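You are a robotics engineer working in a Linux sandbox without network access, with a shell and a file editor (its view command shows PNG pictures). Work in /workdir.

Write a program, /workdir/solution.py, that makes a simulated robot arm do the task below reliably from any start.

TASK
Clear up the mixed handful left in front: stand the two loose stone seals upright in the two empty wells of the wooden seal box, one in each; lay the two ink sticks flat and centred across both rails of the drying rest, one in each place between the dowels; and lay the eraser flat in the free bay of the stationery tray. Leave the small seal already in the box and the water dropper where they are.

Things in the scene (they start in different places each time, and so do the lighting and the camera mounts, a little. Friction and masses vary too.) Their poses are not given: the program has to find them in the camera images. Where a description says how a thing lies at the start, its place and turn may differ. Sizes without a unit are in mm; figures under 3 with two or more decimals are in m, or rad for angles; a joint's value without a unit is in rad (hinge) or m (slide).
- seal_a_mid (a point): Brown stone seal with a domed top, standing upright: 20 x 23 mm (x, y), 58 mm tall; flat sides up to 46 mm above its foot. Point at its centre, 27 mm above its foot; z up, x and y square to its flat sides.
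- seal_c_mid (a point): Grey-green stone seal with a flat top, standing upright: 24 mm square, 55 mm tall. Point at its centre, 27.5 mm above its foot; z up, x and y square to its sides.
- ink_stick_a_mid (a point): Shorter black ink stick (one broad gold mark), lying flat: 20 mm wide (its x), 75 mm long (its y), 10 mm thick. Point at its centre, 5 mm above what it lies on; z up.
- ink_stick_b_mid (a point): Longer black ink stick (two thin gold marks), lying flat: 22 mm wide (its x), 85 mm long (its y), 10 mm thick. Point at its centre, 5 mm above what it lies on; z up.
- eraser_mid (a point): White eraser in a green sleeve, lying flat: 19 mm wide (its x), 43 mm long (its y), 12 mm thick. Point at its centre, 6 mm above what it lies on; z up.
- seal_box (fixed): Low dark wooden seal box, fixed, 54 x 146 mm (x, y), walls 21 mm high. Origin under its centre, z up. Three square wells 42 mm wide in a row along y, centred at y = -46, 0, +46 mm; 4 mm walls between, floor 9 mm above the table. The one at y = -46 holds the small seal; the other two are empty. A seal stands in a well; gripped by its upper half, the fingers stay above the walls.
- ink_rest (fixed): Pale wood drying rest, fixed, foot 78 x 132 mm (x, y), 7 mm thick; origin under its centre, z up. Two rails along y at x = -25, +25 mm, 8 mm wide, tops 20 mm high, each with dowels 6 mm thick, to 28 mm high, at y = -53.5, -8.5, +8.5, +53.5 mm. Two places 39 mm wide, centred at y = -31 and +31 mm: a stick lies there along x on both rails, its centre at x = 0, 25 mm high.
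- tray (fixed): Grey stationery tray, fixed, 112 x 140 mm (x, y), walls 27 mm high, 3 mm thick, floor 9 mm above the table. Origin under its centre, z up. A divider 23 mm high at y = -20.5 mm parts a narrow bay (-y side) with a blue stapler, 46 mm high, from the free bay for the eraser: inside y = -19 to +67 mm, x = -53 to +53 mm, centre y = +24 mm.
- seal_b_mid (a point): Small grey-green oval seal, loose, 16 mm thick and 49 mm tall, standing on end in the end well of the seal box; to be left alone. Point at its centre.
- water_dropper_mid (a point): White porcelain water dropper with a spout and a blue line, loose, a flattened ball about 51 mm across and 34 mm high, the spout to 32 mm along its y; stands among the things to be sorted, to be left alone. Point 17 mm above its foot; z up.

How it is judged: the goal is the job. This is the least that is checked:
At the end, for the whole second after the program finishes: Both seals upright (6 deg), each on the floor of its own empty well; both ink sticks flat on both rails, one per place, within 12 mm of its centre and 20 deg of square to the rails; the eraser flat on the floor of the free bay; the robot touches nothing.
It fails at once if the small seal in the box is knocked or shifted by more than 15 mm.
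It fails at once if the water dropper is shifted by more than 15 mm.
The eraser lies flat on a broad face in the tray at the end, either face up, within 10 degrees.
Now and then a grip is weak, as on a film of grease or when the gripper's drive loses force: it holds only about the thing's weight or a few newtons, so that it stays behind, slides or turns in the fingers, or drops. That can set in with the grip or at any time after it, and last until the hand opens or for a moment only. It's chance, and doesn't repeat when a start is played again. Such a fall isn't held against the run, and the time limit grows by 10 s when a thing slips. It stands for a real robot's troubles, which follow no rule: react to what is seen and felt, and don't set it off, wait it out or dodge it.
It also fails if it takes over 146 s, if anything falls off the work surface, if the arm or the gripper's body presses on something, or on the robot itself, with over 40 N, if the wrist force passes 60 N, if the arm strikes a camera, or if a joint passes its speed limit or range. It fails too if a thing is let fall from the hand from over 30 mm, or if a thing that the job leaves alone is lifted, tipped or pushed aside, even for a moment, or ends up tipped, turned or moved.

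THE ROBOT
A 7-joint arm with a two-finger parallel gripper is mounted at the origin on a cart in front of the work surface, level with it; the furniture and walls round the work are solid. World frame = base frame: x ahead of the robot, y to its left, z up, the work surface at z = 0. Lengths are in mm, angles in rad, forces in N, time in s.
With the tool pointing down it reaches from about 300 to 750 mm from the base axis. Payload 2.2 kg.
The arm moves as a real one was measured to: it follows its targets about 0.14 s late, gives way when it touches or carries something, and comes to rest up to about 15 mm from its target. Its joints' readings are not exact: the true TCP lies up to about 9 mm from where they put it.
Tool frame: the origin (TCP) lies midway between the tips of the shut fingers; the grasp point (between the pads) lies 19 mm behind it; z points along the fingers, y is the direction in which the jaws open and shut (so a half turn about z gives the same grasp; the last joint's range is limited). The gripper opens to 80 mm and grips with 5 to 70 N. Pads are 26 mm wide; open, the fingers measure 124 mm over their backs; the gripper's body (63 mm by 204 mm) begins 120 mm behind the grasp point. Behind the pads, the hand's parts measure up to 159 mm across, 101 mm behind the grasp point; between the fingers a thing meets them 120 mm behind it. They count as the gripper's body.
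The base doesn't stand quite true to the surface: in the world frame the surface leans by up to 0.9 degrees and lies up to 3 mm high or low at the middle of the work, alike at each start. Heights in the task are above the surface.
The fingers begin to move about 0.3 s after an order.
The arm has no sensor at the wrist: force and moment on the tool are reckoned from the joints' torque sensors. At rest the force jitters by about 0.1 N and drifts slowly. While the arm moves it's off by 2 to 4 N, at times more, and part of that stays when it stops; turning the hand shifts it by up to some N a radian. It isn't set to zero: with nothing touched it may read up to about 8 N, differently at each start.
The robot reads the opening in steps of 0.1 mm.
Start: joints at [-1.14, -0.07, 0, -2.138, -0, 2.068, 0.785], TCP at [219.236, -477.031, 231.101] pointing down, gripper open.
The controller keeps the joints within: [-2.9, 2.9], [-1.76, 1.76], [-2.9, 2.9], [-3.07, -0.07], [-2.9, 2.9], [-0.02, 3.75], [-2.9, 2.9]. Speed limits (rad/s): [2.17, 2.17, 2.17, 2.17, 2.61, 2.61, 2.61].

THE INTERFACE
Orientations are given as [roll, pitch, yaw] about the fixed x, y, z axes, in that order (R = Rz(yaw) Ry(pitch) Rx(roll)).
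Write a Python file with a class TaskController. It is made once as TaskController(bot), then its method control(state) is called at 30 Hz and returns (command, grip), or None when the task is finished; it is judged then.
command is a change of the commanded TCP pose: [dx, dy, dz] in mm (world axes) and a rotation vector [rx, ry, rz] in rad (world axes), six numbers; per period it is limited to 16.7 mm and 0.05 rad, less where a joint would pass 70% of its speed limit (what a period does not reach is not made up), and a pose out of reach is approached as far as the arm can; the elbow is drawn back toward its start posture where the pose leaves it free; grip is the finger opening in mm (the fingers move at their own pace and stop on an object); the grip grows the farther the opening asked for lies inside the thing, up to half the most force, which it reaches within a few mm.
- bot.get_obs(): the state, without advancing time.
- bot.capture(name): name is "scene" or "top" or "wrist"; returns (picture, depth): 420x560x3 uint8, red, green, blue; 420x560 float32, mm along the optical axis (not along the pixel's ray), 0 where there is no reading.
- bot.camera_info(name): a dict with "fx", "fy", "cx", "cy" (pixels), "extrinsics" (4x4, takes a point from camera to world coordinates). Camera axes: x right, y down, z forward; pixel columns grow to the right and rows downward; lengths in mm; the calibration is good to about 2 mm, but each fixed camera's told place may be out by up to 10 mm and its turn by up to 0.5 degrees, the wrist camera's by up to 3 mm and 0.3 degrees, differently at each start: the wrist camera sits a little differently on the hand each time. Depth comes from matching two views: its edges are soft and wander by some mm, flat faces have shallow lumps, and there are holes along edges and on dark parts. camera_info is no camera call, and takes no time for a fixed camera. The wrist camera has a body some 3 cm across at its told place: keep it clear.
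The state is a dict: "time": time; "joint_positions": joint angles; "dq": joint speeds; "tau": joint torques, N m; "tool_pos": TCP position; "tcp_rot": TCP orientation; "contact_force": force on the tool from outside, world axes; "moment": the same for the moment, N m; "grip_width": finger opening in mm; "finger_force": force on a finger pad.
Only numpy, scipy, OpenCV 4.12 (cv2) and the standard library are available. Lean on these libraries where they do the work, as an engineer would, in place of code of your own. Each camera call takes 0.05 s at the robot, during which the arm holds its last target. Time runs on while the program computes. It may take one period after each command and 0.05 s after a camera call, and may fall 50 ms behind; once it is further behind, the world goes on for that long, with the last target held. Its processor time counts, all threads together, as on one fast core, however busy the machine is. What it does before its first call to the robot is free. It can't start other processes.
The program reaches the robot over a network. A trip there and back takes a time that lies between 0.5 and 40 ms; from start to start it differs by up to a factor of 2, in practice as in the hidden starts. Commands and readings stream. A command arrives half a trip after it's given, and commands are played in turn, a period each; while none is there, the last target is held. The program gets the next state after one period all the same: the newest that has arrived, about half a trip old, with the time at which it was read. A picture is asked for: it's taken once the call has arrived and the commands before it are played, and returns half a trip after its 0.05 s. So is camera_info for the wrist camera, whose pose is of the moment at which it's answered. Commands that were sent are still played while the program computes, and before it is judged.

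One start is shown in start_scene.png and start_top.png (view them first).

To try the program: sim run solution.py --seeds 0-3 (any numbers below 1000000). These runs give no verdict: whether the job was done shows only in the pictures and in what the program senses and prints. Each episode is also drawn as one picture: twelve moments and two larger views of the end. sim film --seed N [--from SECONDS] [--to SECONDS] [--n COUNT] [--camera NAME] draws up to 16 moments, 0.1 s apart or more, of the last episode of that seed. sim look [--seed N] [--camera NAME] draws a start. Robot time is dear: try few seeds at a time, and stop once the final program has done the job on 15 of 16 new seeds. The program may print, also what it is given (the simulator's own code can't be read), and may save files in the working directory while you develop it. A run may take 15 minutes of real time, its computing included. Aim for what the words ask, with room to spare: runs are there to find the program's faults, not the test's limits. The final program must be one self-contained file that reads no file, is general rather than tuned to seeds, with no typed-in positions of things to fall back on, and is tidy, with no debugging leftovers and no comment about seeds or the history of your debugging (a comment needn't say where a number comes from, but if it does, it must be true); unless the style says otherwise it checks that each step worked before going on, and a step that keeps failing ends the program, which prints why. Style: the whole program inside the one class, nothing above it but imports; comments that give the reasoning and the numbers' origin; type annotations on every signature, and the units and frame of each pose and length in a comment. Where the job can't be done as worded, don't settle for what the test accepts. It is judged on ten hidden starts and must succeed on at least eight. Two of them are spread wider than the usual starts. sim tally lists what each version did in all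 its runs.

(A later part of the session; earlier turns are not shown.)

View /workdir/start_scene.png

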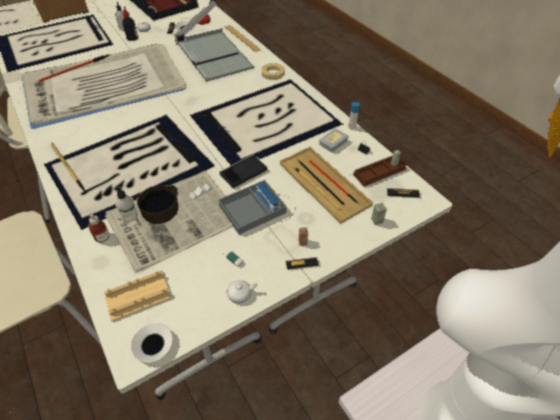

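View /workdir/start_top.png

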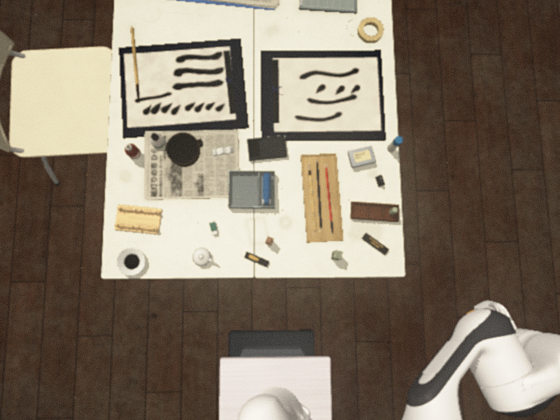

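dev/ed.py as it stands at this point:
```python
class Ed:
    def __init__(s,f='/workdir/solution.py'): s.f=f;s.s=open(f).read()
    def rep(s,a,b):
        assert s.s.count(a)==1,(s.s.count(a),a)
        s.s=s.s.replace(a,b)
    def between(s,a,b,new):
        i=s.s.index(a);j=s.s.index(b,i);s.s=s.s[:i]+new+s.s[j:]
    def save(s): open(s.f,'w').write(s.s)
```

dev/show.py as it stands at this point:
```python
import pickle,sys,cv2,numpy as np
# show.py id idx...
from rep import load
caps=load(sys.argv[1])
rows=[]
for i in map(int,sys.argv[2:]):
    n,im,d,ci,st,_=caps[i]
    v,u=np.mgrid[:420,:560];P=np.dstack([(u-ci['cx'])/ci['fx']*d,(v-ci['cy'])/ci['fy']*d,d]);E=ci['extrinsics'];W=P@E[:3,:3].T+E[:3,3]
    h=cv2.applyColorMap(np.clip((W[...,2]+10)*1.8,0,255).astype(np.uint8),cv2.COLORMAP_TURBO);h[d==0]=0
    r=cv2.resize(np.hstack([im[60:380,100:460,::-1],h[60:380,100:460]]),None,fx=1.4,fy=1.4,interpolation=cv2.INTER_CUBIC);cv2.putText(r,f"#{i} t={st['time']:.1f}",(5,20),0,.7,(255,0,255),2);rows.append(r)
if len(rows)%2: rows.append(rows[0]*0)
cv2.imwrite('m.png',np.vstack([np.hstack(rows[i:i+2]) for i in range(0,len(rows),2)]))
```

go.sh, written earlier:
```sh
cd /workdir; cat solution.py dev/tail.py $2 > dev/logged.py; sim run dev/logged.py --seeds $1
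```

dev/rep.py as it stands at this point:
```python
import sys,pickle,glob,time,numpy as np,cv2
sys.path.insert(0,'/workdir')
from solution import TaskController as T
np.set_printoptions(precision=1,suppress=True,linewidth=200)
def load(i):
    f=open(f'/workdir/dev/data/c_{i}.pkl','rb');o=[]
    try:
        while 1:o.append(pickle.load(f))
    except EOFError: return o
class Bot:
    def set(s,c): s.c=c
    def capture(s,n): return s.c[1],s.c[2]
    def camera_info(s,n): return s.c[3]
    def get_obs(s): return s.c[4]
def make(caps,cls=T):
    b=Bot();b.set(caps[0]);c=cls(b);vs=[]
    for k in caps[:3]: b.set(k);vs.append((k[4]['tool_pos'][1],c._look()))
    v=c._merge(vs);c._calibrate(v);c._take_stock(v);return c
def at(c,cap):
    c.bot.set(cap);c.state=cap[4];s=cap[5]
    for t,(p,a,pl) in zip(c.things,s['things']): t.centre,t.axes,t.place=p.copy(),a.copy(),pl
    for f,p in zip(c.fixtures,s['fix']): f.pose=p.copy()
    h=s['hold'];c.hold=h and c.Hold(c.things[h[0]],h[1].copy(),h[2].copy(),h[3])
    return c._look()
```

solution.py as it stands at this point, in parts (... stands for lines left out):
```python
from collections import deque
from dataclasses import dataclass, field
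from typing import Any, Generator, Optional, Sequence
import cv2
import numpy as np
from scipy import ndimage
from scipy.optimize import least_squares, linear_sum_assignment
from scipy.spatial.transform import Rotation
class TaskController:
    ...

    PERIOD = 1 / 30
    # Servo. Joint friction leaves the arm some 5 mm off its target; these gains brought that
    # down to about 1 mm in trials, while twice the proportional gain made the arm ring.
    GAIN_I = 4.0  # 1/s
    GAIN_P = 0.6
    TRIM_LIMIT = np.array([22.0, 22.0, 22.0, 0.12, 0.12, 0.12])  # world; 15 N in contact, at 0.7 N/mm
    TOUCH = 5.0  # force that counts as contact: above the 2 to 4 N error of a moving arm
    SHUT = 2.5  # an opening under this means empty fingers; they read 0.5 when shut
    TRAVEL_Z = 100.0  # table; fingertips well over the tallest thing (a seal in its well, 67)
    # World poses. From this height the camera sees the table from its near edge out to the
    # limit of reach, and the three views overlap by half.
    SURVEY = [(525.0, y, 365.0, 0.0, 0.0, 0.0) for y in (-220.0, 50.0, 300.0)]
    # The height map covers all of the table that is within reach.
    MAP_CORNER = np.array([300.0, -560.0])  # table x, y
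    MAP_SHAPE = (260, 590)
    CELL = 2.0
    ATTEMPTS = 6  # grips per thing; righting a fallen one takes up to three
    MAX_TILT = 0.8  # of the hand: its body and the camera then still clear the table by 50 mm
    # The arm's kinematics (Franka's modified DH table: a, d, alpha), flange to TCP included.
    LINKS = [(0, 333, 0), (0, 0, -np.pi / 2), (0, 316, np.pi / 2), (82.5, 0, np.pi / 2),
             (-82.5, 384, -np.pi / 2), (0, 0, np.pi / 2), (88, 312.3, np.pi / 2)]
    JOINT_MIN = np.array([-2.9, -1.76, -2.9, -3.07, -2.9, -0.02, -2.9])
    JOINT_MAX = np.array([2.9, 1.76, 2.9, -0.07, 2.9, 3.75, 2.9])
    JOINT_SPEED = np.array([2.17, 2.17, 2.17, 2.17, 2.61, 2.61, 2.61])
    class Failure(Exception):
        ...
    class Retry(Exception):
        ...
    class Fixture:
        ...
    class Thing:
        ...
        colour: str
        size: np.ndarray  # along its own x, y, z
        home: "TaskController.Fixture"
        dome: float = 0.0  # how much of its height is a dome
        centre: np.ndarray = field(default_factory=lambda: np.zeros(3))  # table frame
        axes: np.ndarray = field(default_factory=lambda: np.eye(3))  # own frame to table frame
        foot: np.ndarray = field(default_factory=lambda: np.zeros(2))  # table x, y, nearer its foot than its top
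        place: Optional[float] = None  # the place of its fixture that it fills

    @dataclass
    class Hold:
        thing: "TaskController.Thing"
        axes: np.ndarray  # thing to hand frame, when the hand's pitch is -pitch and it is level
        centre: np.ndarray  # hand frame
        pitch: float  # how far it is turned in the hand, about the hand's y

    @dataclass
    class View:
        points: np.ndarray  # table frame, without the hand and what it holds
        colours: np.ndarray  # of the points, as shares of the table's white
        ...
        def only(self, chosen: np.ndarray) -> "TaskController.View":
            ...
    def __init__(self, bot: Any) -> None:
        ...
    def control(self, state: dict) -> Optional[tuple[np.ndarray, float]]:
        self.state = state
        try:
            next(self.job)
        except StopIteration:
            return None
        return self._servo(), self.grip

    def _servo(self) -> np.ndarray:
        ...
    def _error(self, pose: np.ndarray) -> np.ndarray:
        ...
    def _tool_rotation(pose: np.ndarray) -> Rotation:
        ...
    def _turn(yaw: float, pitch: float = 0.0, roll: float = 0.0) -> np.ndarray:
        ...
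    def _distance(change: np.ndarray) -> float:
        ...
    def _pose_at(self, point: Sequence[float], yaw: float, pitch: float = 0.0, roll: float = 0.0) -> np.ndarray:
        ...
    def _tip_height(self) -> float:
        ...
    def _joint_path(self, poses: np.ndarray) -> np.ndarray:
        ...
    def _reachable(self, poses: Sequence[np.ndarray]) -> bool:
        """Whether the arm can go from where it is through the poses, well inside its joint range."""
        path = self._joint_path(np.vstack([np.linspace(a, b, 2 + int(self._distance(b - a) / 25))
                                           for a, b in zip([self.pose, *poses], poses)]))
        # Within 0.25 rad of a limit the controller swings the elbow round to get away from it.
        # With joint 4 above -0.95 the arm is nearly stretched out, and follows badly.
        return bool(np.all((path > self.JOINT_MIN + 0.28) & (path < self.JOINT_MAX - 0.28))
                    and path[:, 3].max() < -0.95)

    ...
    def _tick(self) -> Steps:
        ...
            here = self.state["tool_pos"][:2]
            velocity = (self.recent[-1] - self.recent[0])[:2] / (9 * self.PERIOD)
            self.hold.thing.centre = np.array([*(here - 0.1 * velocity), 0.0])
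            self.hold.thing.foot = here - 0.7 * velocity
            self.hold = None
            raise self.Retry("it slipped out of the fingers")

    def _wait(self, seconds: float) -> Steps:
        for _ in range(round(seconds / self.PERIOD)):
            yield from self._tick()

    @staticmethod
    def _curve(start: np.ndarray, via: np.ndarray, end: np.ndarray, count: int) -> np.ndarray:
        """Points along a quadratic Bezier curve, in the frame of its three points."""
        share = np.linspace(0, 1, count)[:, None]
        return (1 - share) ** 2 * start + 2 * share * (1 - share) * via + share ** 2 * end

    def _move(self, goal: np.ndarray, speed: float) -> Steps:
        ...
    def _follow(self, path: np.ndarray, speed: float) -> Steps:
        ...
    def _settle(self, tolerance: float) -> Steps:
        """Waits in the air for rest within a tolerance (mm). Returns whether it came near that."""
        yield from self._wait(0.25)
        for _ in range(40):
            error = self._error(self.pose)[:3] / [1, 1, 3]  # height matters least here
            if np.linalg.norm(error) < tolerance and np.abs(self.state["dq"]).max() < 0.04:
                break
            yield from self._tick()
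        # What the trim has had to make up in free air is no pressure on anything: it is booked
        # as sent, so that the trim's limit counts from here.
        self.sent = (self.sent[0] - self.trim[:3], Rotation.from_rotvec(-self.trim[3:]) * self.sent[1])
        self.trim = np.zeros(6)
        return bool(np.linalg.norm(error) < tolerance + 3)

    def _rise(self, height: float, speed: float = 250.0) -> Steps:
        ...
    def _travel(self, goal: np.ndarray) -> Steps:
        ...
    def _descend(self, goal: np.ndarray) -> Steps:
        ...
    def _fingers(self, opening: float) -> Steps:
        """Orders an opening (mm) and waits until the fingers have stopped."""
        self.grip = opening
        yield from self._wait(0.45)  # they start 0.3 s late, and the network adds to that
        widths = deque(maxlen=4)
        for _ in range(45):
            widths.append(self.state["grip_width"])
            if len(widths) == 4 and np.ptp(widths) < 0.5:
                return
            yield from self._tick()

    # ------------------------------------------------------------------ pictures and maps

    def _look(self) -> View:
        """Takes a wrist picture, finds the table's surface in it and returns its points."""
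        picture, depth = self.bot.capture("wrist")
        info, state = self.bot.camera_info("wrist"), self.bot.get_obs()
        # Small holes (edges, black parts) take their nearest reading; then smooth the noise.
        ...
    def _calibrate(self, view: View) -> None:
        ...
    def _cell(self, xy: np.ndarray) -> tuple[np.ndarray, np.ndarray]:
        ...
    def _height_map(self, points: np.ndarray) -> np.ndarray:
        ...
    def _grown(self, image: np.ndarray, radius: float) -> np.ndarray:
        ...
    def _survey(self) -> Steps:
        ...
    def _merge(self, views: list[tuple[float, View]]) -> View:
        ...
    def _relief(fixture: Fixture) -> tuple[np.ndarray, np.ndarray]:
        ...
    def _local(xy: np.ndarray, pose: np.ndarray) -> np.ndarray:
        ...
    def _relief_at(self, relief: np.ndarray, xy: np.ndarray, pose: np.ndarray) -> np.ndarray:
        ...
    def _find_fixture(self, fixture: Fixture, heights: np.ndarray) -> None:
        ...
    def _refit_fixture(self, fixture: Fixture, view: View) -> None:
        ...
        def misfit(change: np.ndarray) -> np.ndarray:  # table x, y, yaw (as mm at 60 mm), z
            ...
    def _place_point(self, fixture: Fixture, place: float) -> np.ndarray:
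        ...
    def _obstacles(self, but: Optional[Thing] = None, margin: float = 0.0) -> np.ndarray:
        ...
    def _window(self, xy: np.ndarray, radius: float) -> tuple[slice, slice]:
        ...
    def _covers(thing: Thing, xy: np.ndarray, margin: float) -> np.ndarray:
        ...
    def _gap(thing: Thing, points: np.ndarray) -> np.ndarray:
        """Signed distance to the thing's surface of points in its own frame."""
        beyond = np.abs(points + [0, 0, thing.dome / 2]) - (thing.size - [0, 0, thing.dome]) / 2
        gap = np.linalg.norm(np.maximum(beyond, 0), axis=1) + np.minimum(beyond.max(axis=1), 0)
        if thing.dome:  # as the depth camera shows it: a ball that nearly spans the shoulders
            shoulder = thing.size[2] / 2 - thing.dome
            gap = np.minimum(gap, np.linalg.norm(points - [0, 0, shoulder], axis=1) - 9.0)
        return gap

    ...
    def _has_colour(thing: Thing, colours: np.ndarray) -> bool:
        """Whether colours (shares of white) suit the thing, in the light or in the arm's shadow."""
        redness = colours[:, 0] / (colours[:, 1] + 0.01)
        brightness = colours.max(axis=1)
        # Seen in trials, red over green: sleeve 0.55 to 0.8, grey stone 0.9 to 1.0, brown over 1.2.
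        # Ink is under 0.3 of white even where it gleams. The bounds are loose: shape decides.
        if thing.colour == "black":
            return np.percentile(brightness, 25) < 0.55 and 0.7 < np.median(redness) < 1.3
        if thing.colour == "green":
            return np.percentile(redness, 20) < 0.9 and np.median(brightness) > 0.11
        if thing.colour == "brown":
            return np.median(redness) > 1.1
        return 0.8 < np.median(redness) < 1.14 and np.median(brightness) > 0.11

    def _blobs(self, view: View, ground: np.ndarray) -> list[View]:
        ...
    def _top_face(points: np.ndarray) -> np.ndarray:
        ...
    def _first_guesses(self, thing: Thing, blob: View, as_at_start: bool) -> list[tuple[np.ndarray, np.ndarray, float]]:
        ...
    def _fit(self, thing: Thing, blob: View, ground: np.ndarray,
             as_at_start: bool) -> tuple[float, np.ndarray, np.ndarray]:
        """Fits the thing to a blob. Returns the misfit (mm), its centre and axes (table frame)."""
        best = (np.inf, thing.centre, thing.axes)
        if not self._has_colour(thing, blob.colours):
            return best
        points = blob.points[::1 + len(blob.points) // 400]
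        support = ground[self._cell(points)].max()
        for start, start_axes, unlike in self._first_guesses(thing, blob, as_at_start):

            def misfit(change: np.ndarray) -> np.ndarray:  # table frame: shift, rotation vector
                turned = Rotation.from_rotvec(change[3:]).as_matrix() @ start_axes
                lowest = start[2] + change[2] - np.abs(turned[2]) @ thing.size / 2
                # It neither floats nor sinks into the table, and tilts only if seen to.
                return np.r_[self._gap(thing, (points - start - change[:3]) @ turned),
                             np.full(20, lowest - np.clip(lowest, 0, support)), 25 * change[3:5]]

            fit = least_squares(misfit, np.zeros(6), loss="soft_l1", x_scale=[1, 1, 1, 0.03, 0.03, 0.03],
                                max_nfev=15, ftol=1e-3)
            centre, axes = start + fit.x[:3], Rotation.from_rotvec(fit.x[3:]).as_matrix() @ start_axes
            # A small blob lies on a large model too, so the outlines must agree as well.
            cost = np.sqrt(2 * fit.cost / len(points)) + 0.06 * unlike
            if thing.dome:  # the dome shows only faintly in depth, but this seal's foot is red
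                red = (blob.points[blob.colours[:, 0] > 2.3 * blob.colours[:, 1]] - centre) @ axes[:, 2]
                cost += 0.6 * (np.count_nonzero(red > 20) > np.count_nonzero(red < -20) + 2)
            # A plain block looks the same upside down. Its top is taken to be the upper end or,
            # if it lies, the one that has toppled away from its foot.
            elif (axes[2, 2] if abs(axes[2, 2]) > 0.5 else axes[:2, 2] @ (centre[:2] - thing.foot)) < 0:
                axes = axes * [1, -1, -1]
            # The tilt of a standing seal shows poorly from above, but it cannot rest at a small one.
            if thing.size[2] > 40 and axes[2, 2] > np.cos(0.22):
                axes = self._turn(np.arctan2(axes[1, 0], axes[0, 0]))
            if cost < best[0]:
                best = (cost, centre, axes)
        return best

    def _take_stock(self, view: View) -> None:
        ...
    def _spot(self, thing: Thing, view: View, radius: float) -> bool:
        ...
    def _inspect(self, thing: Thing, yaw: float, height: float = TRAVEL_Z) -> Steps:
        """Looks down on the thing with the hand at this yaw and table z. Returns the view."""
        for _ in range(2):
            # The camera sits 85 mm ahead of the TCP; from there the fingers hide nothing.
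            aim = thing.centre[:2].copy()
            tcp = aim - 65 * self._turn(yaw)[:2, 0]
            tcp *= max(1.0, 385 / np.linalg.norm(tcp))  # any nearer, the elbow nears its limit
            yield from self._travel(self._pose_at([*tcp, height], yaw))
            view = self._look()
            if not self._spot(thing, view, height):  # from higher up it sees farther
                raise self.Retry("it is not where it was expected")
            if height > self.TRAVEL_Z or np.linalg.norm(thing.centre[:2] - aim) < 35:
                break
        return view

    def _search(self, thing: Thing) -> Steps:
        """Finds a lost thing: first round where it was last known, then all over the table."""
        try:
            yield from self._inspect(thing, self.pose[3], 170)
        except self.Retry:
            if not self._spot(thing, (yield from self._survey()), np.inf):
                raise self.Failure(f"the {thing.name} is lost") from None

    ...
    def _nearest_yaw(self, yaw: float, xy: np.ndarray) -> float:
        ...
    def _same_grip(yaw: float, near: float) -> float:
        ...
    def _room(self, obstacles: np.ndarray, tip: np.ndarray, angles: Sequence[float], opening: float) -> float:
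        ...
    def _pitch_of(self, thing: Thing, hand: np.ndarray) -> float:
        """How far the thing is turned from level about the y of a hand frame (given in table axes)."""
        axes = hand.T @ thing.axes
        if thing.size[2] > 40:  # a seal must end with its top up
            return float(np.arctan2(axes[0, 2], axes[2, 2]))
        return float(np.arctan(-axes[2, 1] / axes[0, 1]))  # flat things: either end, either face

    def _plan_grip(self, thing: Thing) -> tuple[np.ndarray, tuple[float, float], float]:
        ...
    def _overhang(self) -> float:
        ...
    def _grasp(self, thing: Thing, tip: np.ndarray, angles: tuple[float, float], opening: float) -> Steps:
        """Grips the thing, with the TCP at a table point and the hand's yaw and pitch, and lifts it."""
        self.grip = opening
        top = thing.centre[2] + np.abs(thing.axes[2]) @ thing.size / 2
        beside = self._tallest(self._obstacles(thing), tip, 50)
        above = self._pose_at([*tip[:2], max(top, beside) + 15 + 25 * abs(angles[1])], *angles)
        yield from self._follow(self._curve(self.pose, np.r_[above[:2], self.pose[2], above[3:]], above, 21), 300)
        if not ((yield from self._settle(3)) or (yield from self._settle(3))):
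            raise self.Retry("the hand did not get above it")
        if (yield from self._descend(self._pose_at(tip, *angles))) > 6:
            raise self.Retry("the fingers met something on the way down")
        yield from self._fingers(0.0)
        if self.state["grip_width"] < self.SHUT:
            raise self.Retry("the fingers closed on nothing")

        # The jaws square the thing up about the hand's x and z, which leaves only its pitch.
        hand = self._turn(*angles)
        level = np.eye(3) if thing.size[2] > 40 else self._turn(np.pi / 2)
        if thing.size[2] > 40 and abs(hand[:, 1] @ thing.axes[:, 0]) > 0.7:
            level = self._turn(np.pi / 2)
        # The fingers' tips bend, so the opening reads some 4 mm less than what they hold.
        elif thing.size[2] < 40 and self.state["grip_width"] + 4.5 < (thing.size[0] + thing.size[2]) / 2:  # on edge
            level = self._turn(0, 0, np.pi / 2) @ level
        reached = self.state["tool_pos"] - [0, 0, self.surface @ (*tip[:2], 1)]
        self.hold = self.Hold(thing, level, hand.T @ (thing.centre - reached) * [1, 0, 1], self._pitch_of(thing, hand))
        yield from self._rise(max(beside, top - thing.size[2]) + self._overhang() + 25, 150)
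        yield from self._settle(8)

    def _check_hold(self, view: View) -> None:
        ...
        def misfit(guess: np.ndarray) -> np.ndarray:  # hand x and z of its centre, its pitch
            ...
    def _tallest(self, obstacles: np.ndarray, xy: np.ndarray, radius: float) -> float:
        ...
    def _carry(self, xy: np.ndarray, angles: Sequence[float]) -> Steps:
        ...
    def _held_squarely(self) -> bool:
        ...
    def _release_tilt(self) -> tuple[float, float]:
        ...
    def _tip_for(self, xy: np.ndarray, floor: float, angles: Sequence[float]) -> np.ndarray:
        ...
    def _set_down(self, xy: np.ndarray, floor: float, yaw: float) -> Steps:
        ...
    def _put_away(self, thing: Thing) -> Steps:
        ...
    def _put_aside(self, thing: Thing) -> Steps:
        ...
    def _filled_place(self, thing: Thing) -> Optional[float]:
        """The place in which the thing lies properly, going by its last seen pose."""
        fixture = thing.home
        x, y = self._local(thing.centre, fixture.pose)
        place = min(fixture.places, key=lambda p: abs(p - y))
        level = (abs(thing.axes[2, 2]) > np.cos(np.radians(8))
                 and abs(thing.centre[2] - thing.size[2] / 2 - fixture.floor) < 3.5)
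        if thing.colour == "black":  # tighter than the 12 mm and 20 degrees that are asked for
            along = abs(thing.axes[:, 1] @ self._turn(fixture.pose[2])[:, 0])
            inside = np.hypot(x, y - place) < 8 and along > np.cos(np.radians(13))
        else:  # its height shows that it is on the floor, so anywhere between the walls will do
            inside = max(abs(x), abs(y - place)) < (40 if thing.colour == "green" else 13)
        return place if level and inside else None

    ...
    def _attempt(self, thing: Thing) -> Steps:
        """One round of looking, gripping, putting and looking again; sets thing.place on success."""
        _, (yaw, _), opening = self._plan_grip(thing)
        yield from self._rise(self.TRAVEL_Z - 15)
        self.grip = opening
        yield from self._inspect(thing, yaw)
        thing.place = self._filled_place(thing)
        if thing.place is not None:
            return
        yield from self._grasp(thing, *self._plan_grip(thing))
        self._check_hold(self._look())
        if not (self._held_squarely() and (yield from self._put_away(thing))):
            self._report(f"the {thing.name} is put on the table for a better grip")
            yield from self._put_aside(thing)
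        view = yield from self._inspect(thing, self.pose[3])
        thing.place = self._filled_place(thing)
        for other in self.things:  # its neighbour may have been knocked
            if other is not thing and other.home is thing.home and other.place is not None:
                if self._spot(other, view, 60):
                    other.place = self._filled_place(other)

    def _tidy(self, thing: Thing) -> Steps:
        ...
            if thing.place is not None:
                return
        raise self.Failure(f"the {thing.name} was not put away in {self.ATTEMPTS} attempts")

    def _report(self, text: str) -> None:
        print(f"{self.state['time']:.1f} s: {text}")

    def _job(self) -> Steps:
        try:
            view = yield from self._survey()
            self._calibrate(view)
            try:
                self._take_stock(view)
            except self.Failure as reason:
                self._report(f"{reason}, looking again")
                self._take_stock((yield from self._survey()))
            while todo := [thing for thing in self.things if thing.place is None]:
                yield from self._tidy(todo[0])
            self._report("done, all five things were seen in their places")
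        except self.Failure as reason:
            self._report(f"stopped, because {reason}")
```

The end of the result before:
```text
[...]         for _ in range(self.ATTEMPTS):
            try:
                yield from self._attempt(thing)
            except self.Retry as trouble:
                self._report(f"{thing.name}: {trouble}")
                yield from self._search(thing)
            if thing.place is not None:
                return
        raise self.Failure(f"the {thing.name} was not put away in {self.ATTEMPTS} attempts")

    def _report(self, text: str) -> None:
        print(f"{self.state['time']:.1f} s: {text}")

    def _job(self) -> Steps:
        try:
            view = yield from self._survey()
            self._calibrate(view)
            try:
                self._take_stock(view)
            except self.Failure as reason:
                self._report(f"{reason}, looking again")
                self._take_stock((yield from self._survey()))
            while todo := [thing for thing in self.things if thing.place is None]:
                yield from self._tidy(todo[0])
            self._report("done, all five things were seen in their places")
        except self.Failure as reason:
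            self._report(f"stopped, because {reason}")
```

```bash
cd /workdir; PYTHONPATH=dev python3 - <<'E'
from ed import Ed
e=Ed()
e.rep("""        place: Optional[float] = None  # the place of its fixture that it fills
""","""        place: Optional[float] = None  # the place of its fixture that it fills

        @property
        def is_seal(self) -> bool:
            \"\"\"Seals stand on end, and have a right way up; the other things lie flat.\"\"\"
            return bool(self.size[2] > self.size[1])
""")
e.between("        level = np.eye(3) if thing.size[2] > 40","        reached =","""        own_x_across = not thing.is_seal or abs(hand[:, 1] @ thing.axes[:, 0]) > 0.7
        level = self._turn(np.pi / 2 if own_x_across else 0.0)
        # The opening tells if a flat thing is held on edge. As the fingertips bend, it reads
        # some 2 to 6 mm less than what they hold.
        if not thing.is_seal and self.state["grip_width"] + 4.5 < (thing.size[0] + thing.size[2]) / 2:
            level = self._turn(0, 0, np.pi / 2) @ level
""")
e.s=e.s.replace("thing.size[2] > 40","thing.is_seal")
e.between("        self.grip = opening\n        yield from self._wait(0.45)","    # ------------------------------------------------------------------ pictures","""        self.grip = opening
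        before, widths = self.state["grip_width"], deque(maxlen=4)
        for _ in range(round(2.0 / self.PERIOD)):  # they start 0.3 s late, and cross 100 mm in 1 s
            yield from self._tick()
            widths.append(self.state["grip_width"])
            if abs(widths[-1] - before) > 2 and len(widths) == 4 and np.ptp(widths) < 0.5:
                return

""")
e.rep("""        if thing.dome:  # as the depth camera shows it: a ball that nearly spans the shoulders
            shoulder = thing.size[2] / 2 - thing.dome
            gap = np.minimum(gap, np.linalg.norm(points - [0, 0, shoulder], axis=1) - 9.0)
""","""        if thing.dome:  # as the depth camera shows it: a ball that nearly spans the shoulders
            ball = [0, 0, thing.size[2] / 2 - thing.dome - 1.5]
            gap = np.minimum(gap, np.linalg.norm(points - ball, axis=1) - 9.0)
""")
e.rep("""        level = (abs(thing.axes[2, 2]) > np.cos(np.radians(8))
                 and abs(thing.centre[2] - thing.size[2] / 2 - fixture.floor) < 3.5)
""","""        # Resting on a dowel or a wall tilts a thing by 9 degrees or more, and lifts it.
        level = (thing.axes[2, 2] > np.cos(np.radians(8))
                 and abs(thing.centre[2] - thing.size[2] / 2 - fixture.floor) < 4)
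""")
e.rep("its body and the camera then still clear the table by 50 mm","its body and the camera then still clear the table by 30 mm")
e.rep("# Within 0.25 rad of a limit the controller swings the elbow round to get away from it.\n        # With joint 4 above -0.95 the arm is nearly stretched out, and follows badly.","# With joint 4 within 0.25 rad of its lower limit the controller swings the elbow round,\n        # so all joints get that margin. With it above -0.95 the arm is nearly stretched out.")
e.rep("# Ink is under 0.3 of white even where it gleams. The bounds are loose: shape decides.","# Ink's darkest quarter is up to 0.3 of white. The bounds are loose, for shape decides.")
e.rep("yield from self._inspect(thing, self.pose[3], 170)","yield from self._inspect(thing, self._nearest_yaw(self.pose[3], thing.centre), 170)")
e.rep("view = yield from self._inspect(thing, self.pose[3])","view = yield from self._inspect(thing, self._nearest_yaw(self.pose[3], thing.centre))")
e.rep("# thing to hand frame, when the hand's pitch is -pitch and it is level","# own frame to hand frame, leaving out the pitch below")
e.rep("    TOUCH = 5.0  # force","    TOUCH = 5.0  # N; the force")
e.rep("    CELL = 2.0\n","    CELL = 2.0  # mm\n")
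e.rep("""        # The camera sits 85""" if False else "            # The camera sits 85 mm ahead of the TCP; from there the fingers hide nothing.","            # The camera sits 85 mm ahead of the TCP. From nearly above, the fingers hide nothing.")
e.rep("""    def _wait(self, seconds: float) -> Steps:
        for _ in range(round(seconds / self.PERIOD)):
            yield from self._tick()

""","")
e.rep("        yield from self._wait(0.25)\n        for _ in range(40):","        for _ in range(8):  # the arm's lag\n            yield from self._tick()\n        for _ in range(40):")
e.rep("""        self.state = state
        try:""","""        \"\"\"Runs the job for one period. Returns the TCP's change (world) and the opening.\"\"\"
        self.state = state
        try:""")
e.rep("    def _job(self) -> Steps:\n","    def _job(self) -> Steps:\n        \"\"\"The whole task, from the survey to the last check.\"\"\"\n")
e.save()
E
grep -n "_wait" solution.py; awk 'length>120{print FNR": "length}' solution.py; sed -n '/def _room/,/def _overhang/p' solution.py
python3 - <<'E'
import sys;sys.path.insert(0,'/workdir/dev')
from rep import *
for i in (1371,6267,5448):
    caps=load(i);c=make(caps);t=c.things[1]
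    for k in (7,10): c._spot(t,at(c,caps[k]),100);print(t.centre,c._filled_place(t))
    c._check_hold(at(c,caps[9]));print('  hold',c.hold.centre,np.degrees(c.hold.pitch))
E
sim run solution.py --seeds 100-107
```

```text
    def _room(self, obstacles: np.ndarray, tip: np.ndarray, angles: Sequence[float], opening: float) -> float:
        """Least distance (mm) from the obstacles to the hand, its TCP at a table point."""
        window = self._window(tip, 220 if any(angles[1:]) else 90)
        solid = obstacles[window] > max(tip[2] - 1, 5)
        if not solid.any():
            return 99.0
        x, y, z = ((np.c_[self.cells[window][solid], obstacles[window][solid]] - tip) @ self._turn(*angles)).T
        # Measured in the wrist pictures: a finger thickens from about 4 mm at its tip to 40 mm.
        back = opening / 2 + np.clip(4 + 0.46 * z, 4, 40)
        fingers = np.linalg.norm(np.maximum([np.abs(x) - 13, np.abs(y) - back, -z - 2], 0), axis=0)
        # The body and the camera matter when the hand is tilted.
        body = np.linalg.norm(np.maximum([np.abs(x) - 32, np.abs(y) - 102, 120 - z], 0), axis=0)
        camera = np.linalg.norm(np.maximum([np.abs(x - 60) - 45, np.abs(y) - 40, 165 - z], 0), axis=0)
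        return float(min(fingers.min(), body.min(), camera.min()))

    def _pitch_of(self, thing: Thing, hand: np.ndarray) -> float:
        """How far the thing is turned from level about the y of a hand frame (given in table axes)."""
        axes = hand.T @ thing.axes
        if thing.is_seal:  # a seal must end with its top up
            return float(np.arctan2(axes[0, 2], axes[2, 2]))
        return float(np.arctan(-axes[2, 1] / axes[0, 1]))  # flat things: either end, either face

    def _plan_grip(self, thing: Thing) -> tuple[np.ndarray, tuple[float, float], float]:
        """The grip with most room: TCP (table frame), the hand's yaw and pitch, and opening."""
        obstacles = self._obstacles(thing)
        options = []
        later = thing.home.pose[2] + thing.home.turn  # the yaw at which it is to be put down
        # The jaws close along one of the thing's short axes that is about level.
        axes = [a for a in np.argsort(np.abs(thing.axes[2])) if thing.size[a] < 30]
        for axis in [a for a in axes if a == axes[0] or abs(thing.axes[2, a]) < 0.35]:
            jaws = thing.axes[:, axis]
            nearest = self._nearest_yaw(np.arctan2(jaws[1], jaws[0]) - np.pi / 2, thing.centre)
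            width = np.abs(self._turn(nearest)[:, 1] @ thing.axes) @ thing.size
            ways = [(nearest, 0.0)]
            if abs(self._pitch_of(thing, self._turn(nearest))) > 0.2:
                # It leans or lies: tilt the hand with it, so that it can be righted. A lying
                # seal is gripped half tilted one way and stood up half tilted the other.
                for yaw in (nearest, nearest + np.pi, nearest - np.pi):
                    lean = self._pitch_of(thing, self._turn(yaw))
                    most = float(np.clip(lean, -self.MAX_TILT, self.MAX_TILT))
                    least = float(np.clip(lean - most, -self.MAX_TILT, self.MAX_TILT))
                    above = [*thing.centre[:2], self.TRAVEL_Z]
                    for pitch in (most, least or most / 2):
                        if self._reachable([self._pose_at(above, yaw), self._pose_at(above, yaw, pitch),
                                            self._pose_at(thing.centre, yaw, pitch)]):
                            ways.append((yaw, pitch))
                            break
            for yaw, pitch in ways:
                hand = self._turn(yaw, pitch)
                turning = abs(yaw - self.pose[3]) + abs(self._same_grip(later, yaw) - yaw)
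                depth = np.abs(hand[:, 2] @ thing.axes) @ thing.size  # its extent along the fingers
                # A seal is held by its upper half, where it hangs steadily. So is a flat thing on
                # edge, to leave it free to tip over. Other things are held as low as the
                # fingertips can go without scraping.
                centre = thing.centre + hand[:, 2] * (2 if depth > 45 or axis == 2 else 2.5 - min(depth, 14) / 2)
                for shift, up in [(0, 0)] + [(x, z) for x in (0, -6, 6, -12, 12) for z in (0, 3) if depth < 45]:
                    tip = centre + hand @ [shift, 0, up]
                    tip[2] = max(tip[2], 2.5 + 12 * abs(np.sin(pitch)))
                    for spare in (10, 7, 4):  # on each side of the thing
                        room = self._room(obstacles, tip, (yaw, pitch), width + 2 * spare)
                        score = (min(room - 2, spare) - 0.25 * abs(shift) - up - 0.5 * turning
                                 + (20 if pitch and room > 5 else -20 if pitch else 0))
                        options.append((score, tip, (yaw, pitch), width + 2 * spare))
        return max(options, key=lambda option: option[0])[1:]

    def _overhang(self) -> float:
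[499.8 -53.4  28.7] None
[594.2 345.4  37.7] 46.0
  hold [3.  0.  0.1] 1.1338705234218203
[459.7  48.5  28.6] None
[ 617.9 -264.1   37.7] 46.0
  hold [0.  0.  1.2] 3.2865481231604114
[524.7 208.2  29.1] None
[ 593.1 -262.8   38. ] 46.0
  hold [ 0.1  0.  -0.9] 0.8864188220365269
seed 100: ran (92.97 s, 2.48 s of it while the program computed)
  peaks (forces smoothed over 0.04 s; joint_speed as a share of its limit): {'wrist_N': 5.31, 'joint_speed': 0.56}
  printed:
    91.5 s: done, all five things were seen in their places
seed 101: ran (89.36 s, 2.58 s of it while the program computed)
  peaks (forces smoothed over 0.04 s; joint_speed as a share of its limit): {'wrist_N': 4.78, 'joint_speed': 0.52}
  printed:
    87.9 s: done, all five things were seen in their places
seed 102: ran (90.22 s, 2.46 s of it while the program computed)
  peaks (forces smoothed over 0.04 s; joint_speed as a share of its limit): {'wrist_N': 8.87, 'joint_speed': 0.56}
  printed:
    88.8 s: done, all five things were seen in their places
seed 103: ran (23.06 s, 0.72 s of it while the program computed)
  peaks (forces smoothed over 0.04 s; joint_speed as a share of its limit): {'wrist_N': 1.76, 'joint_speed': 0.54}
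  printed:
    12.7 s: grey-green seal: it is not where it was expected
    21.5 s: stopped, because the grey-green seal is lost
seed 104: ran (92.03 s, 2.37 s of it while the program computed)
  peaks (forces smoothed over 0.04 s; joint_speed as a share of its limit): {'wrist_N': 4.04, 'joint_speed': 0.5}
  printed:
    90.5 s: done, all five things were seen in their places
seed 105: ran (84.78 s, 2.58 s of it while the program computed)
  peaks (forces smoothed over 0.04 s; joint_speed as a share of its limit): {'wrist_N': 3.93, 'joint_speed': 0.59}
  printed:
    83.3 s: done, all five things were seen in their places
seed 106: ran (92.54 s, 2.62 s of it while the program computed)
  peaks (forces smoothed over 0.04 s; joint_speed as a share of its limit): {'wrist_N': 3.22, 'joint_speed': 0.56}
  printed:
    47.8 s: long ink stick: it slipped out of the fingers
    91.1 s: done, all five things were seen in their places
seed 107: ran (83.73 s, 2.43 s of it while the program computed)
  peaks (forces smoothed over 0.04 s; joint_speed as a share of its limit): {'wrist_N': 3.44, 'joint_speed': 0.57}
  printed:
    82.3 s: done, all five things were seen in their places
seed 100 drawn, picture: /workdir/pics/film_39_100.png
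seed 101 drawn, picture: /workdir/pics/film_39_101.png
seed 102 drawn, picture: /workdir/pics/film_39_102.png
seed 103 drawn, picture: /workdir/pics/film_39_103.png
seed 104 drawn, picture: /workdir/pics/film_39_104.png
seed 105 drawn, picture: /workdir/pics/film_39_105.png
seed 106 drawn, picture: /workdir/pics/film_39_106.png
seed 107 drawn, picture: /workdir/pics/film_39_107.png
8 run
```

```bash
cd /workdir; bash dev/go.sh 103 | cut -c1-150; id=$(ls -t dev/data/c_* | head -1 | grep -o '[0-9]*'); python3 dev/show.py $id 0 1 2 3; python3 - $id <<'E'
import sys;sys.path.insert(0,'/workdir/dev')
from rep import *
class D(T):
    def _fit(s,t,b,g,a):
        r=super()._fit(t,b,g,a)
        if t is s.things[0]: print(len(b.points),b.points.mean(0),np.percentile(b.points[:,2],90).round(),s._has_colour(t,b.colours),np.round(np.median(b.colours[:,0]/(b.colours[:,1]+.01)),2),round(r[0],2),[round(g[2]) for g in s._first_guesses(t,b,a)])
        return r
caps=load(sys.argv[1]);c=make(caps,D);print([t.centre for t in c.things]);print(c._spot(c.things[0],at(c,caps[3]),200))
E
```

View /workdir/m.png

```text
seed 103: ran (105.7 s, 2.88 s of it while the program computed)
  peaks (forces smoothed over 0.04 s; joint_speed as a share of its limit): {'wrist_N': 6.86, 'joint_speed': 0.57}
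  printed:
    log 6677
    [12.5] #3 spot grey-green seal True [443.9 -29.8  28.4] d [ 2.4  9.1 -0.3] tilt 0.0 local [-75.9 304.9] -18
    [12.5]   grip room 59.2 open 44 off [0. 0. 2.] [-6.3  0. ]
    [15.8]   descend [-0.3 -0.   0.5] dF -0.3 open 44
    [17.5] #4 hold [ 0.3 -0.  -1.3] 0.0 -> [ 0.7  0.  -0.8] 0.6 w 21.9 F 35.0
    [21.1] #5 hold [ 0.7  0.  -0.8] 0.6 -> [ 0.7  0.  -0.8] 0.2 w 21.9 F 35.0
    [21.1]   refit seal box [ 3.8  1.7 -0. ]
    [23.9]   descend [-0.5  0.4  2.3] dF 5.4 open 0
    [26.4] #6 spot grey-green seal True [ 582.6 -312.1   37.5] d [0.7 0.  1. ] tilt 0.0 local [-0.7 -2. ] 4
    [30.4] #7 spot brown seal True [413.6 337.8  29.1] d [2.2 6.8 1.2] tilt 0.0 local [-39.2 668.5] -1
    [30.4]   grip room 99.0 open 43 off [0. 0. 2.] [10.1  0. ]
    [33.9]   descend [1.1 1.  0.5] dF 0.2 open 43
    [35.5] #8 hold [-1.2  0.  -0.7] 0.0 -> [-3.   0.  -1.4] -0.3 w 19.5 F 4.4
    35.7 s: brown seal: it slipped out of the fingers
    [37.7] #9 spot brown seal True [412.5 338.7  29.3] d [ 0.   2.  29.3] tilt 0.0 local [-40.1 669.6] -6
    [38.8] #10 spot brown seal True [411.6 341.   29.7] d [-1.   2.2  0.4] tilt 0.0 local [-40.6 672. ] -7
    [38.8]   grip room 99.0 open 40 off [0. 0. 2.] [4.7 0. ]
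    [42.1]   descend [-0.7 -1.   0.2] dF 0.3 open 40
    [44.2] #11 hold [-0.3  0.  -1.4] 0.0 -> [-1.3  0.  -4.4] 3.4 w 16.3 F 35.0
    [49.4] #12 hold [-1.3  0.  -4.4] 3.4 -> [-1.4  0.  -4.6] 3.2 w 16.3 F 35.0
    [49.4]   refit seal box [-0.   0.6 -0.2]
    [52.9]   descend [0.2 0.1 1.2] dF 5.1 open 0
    [55.2] #13 spot brown seal True [ 575.8 -265.    38.3] d [ 1.8 -0.7  0.3] tilt 0.0 local [ 0.7 45.1] 4
    [55.2] #13 spot grey-green seal True [ 583.3 -312.8   37.5] d [ 0.7 -0.7  0. ] tilt 0.0 local [-1.3 -3.2] 0
    [57.1] #14 spot long ink stick True [530.1  -4.1   5.3] d [2.8 7.6 0.4] tilt 0.2 local [ -83.3 -295.8] -8
    [57.1]   grip room 19.6 open 42 off [ 0.   0.  -2.6] [-92.6   0. ]
    [59.6]   descend [-0.9  0.2  0. ] dF 1.7 open 42
    [61.1] #15 hold [0.8 0.  2.3] 0.0 -> [-0.2  0.   2.8] -0.5 w 17.9 F 35.0
    [65.1] #16 hold [-0.2  0.   2.8] -0.5 -> [-0.4  0.   2.8] -0.5 w 17.9 F 35.0
    [65.1]   refit drying rest [-1.5  2.2 -0. ]
    [67.9]   descend [0.6 0.3 1.7] dF 4.4 open 0
    [70.4] #17 spot long ink stick True [589.3 268.9  25.6] d [ 2.1 -0.5  0.6] tilt 1.0 local [  2.2 -32.5] -2
    [72.8] #18 spot short ink stick True [479.3  47.8   4.9] d [0.1 2.6 0.6] tilt 0.3 local [-126.7 -243.1] -17
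    [72.8]   grip room 99.0 open 40 off [ 0.   0.  -2.4] [77.6  0. ]
    [76.4]   descend [1.3 0.3 0.6] dF 4.1 open 40
    [78.3] #19 hold [-1.1  0.   1.4] 0.3 -> [-0.3  0.   2.7] 1.1 w 15.8 F 35.0
    [80.9] #20 hold [-0.3  0.   2.7] 1.1 -> [-0.2  0.   2.8] 1.1 w 15.8 F 35.0
    [80.9]   refit drying rest [-0.6  0.1 -0.3]
    [83.5]   descend [-0.2  0.6  1.3] dF 1.0 open 0
    [86.1] #21 spot short ink stick True [582.5 332.9  25.1] d [1.4 0.9 0.1] tilt 0.4 local [ 1.2 31.5] -1
    [86.1] #21 spot long ink stick True [588.9 269.1  25.6] d [-0.3  0.2 -0. ] tilt 1.8 local [  2.2 -32.8] 1
    [90.5] #22 spot eraser True [ 465.4 -318.7    7. ] d [2.2 4.8 0.7] tilt 2.1 local [-234.2 -354.6] -25
    [90.5]   grip room 58.9 open 39 off [ 0.   0.  -4.3] [71.3  0. ]
    [93.9]   descend [-0.  -0.1  1.2] dF 2.5 open 39
    [95.5] #23 hold [0.3 0.  3.2] 1.6 -> [0.3 0.  4.5] 2.1 w 14.3 F 35.0
    [98.5] #24 hold [0.3 0.  4.5] 2.1 -> [0.5 0.  4.4] 2.0 w 14.3 F 35.0
    [98.5]   refit tray [-3.   1.1  0.2]
    [101.5]   descend [0.1 0.2 1.3] dF 2.3 open 0
    [104.1] #25 spot eraser True [657.8  83.9  15.7] d [2.3 0.5 0.7] tilt 2.1 local [ 1.6 23.5] 0
    104.1 s: done, all five things were seen in their places
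seed 103 drawn, picture: /workdir/pics/film_40_103.png
1 run
893 [ 420.  -122.2   21.3] 29.0 True 1.01 inf []
264 [415.1 329.4  30. ] 48.0 False 1.15 inf [5, 5]
461 [443.2 -38.1  35.3] 56.0 True 0.98 2.83 [13, 13]
278 [ 463.8 -323.6   10.8] 13.0 True 0.81 inf []
487 [479.9  45.7   8.7] 10.0 True 0.99 inf []
100 [ 498.7 -110.5   10.6] 12.0 True 1.11 inf []
97 [ 510.1 -213.3   10.2] 11.0 True 1.12 inf []
679 [528.1 -10.7   9.3] 11.0 True 0.98 inf []
298 [ 570.5 -182.2   10.9] 12.0 False 2.11 inf []
687 [ 623.2 -126.4   11.7] 13.0 False 1.17 inf []
544 [ 633.  -148.1   11.1] 12.0 True 1.06 inf []
94 [ 589.3 -104.8   11. ] 12.0 True 1.1 inf []
214 [ 667.6 -175.6   11.3] 12.0 False 2.31 inf []
287 [ 705.6 -362.2   13.7] 21.0 True 0.94 inf []
256 [ 732.3 -102.2   10.8] 12.0 True 1.11 inf []
125 [ 749.7 -198.6   10.7] 12.0 True 1.12 inf []
364 [753.6 415.1  36.2] 53.0 False 1.23 inf [19, 19]
455 [764.4 145.3  13.4] 18.0 True 1.01 inf []
[array([441.5, -38.9,  28.7]), array([411.4, 331. ,  27.9]), array([527.2, -11.7,   4.9]), array([479.2,  45.2,   4.4]), array([ 463.1, -323.5,    6.2])]
1560 [445.  -31.1  46.5] 56.0 True 0.99 1.65 [9, 9, 30, 30]
True
```

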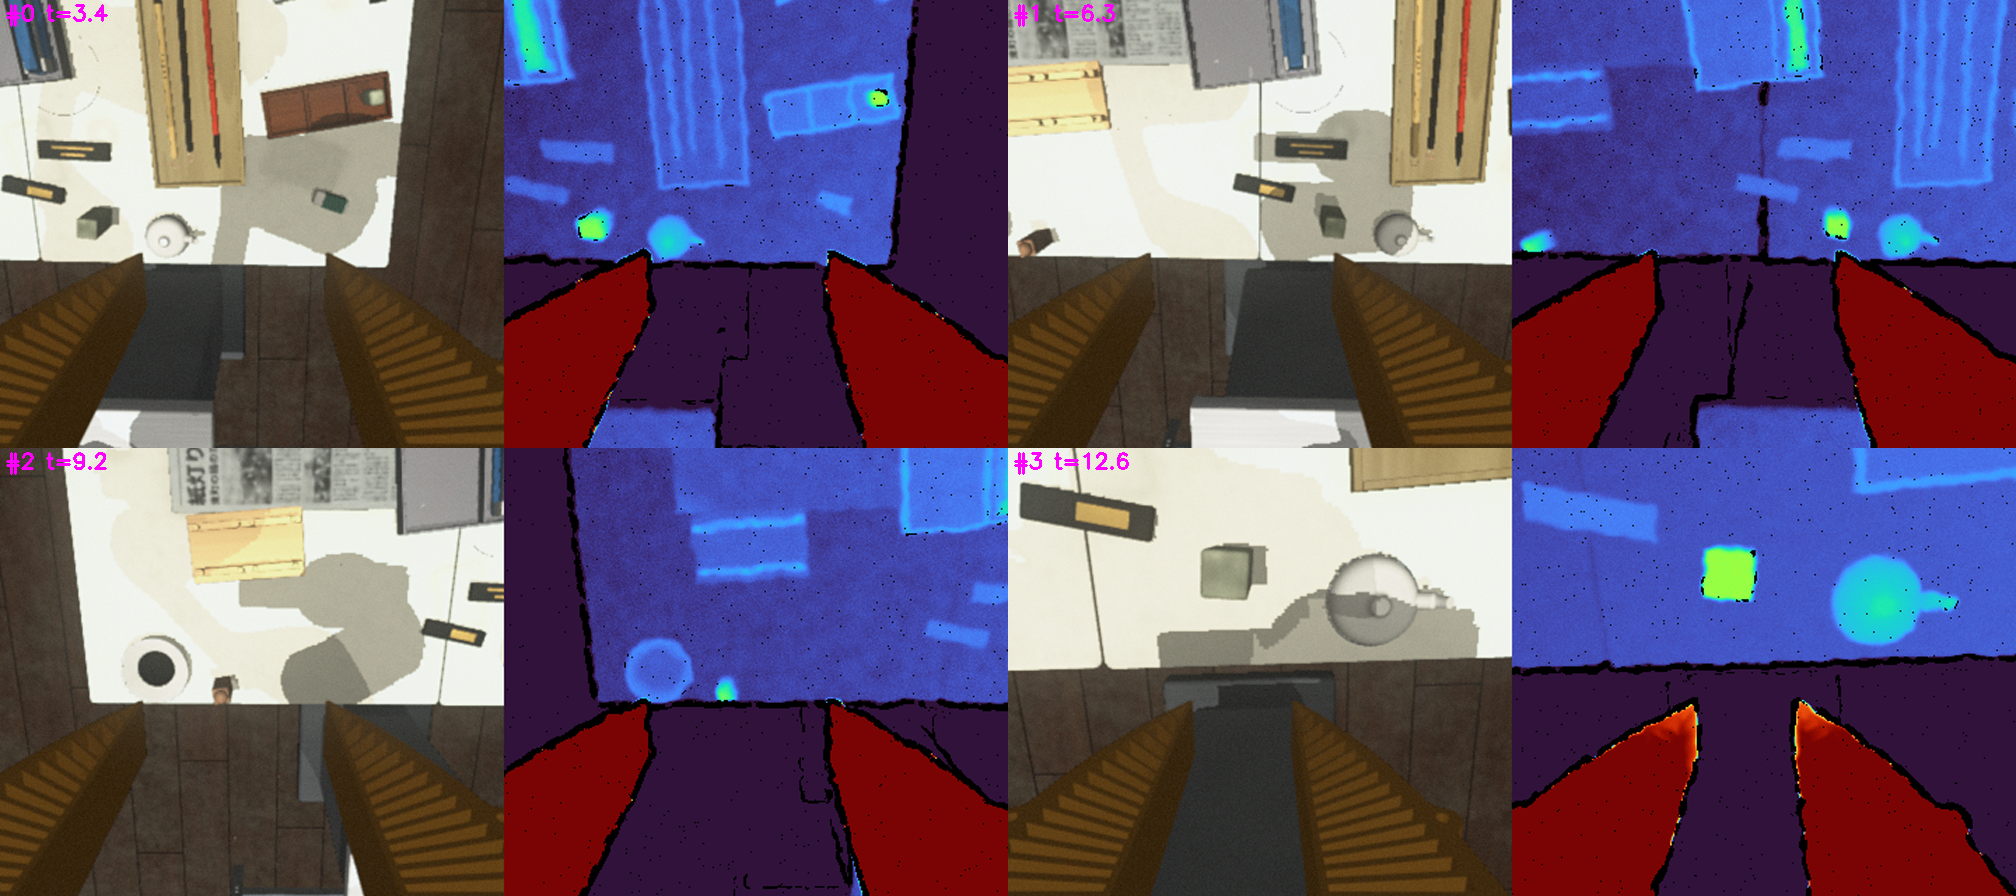

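View /workdir/pics/film_39_103.png

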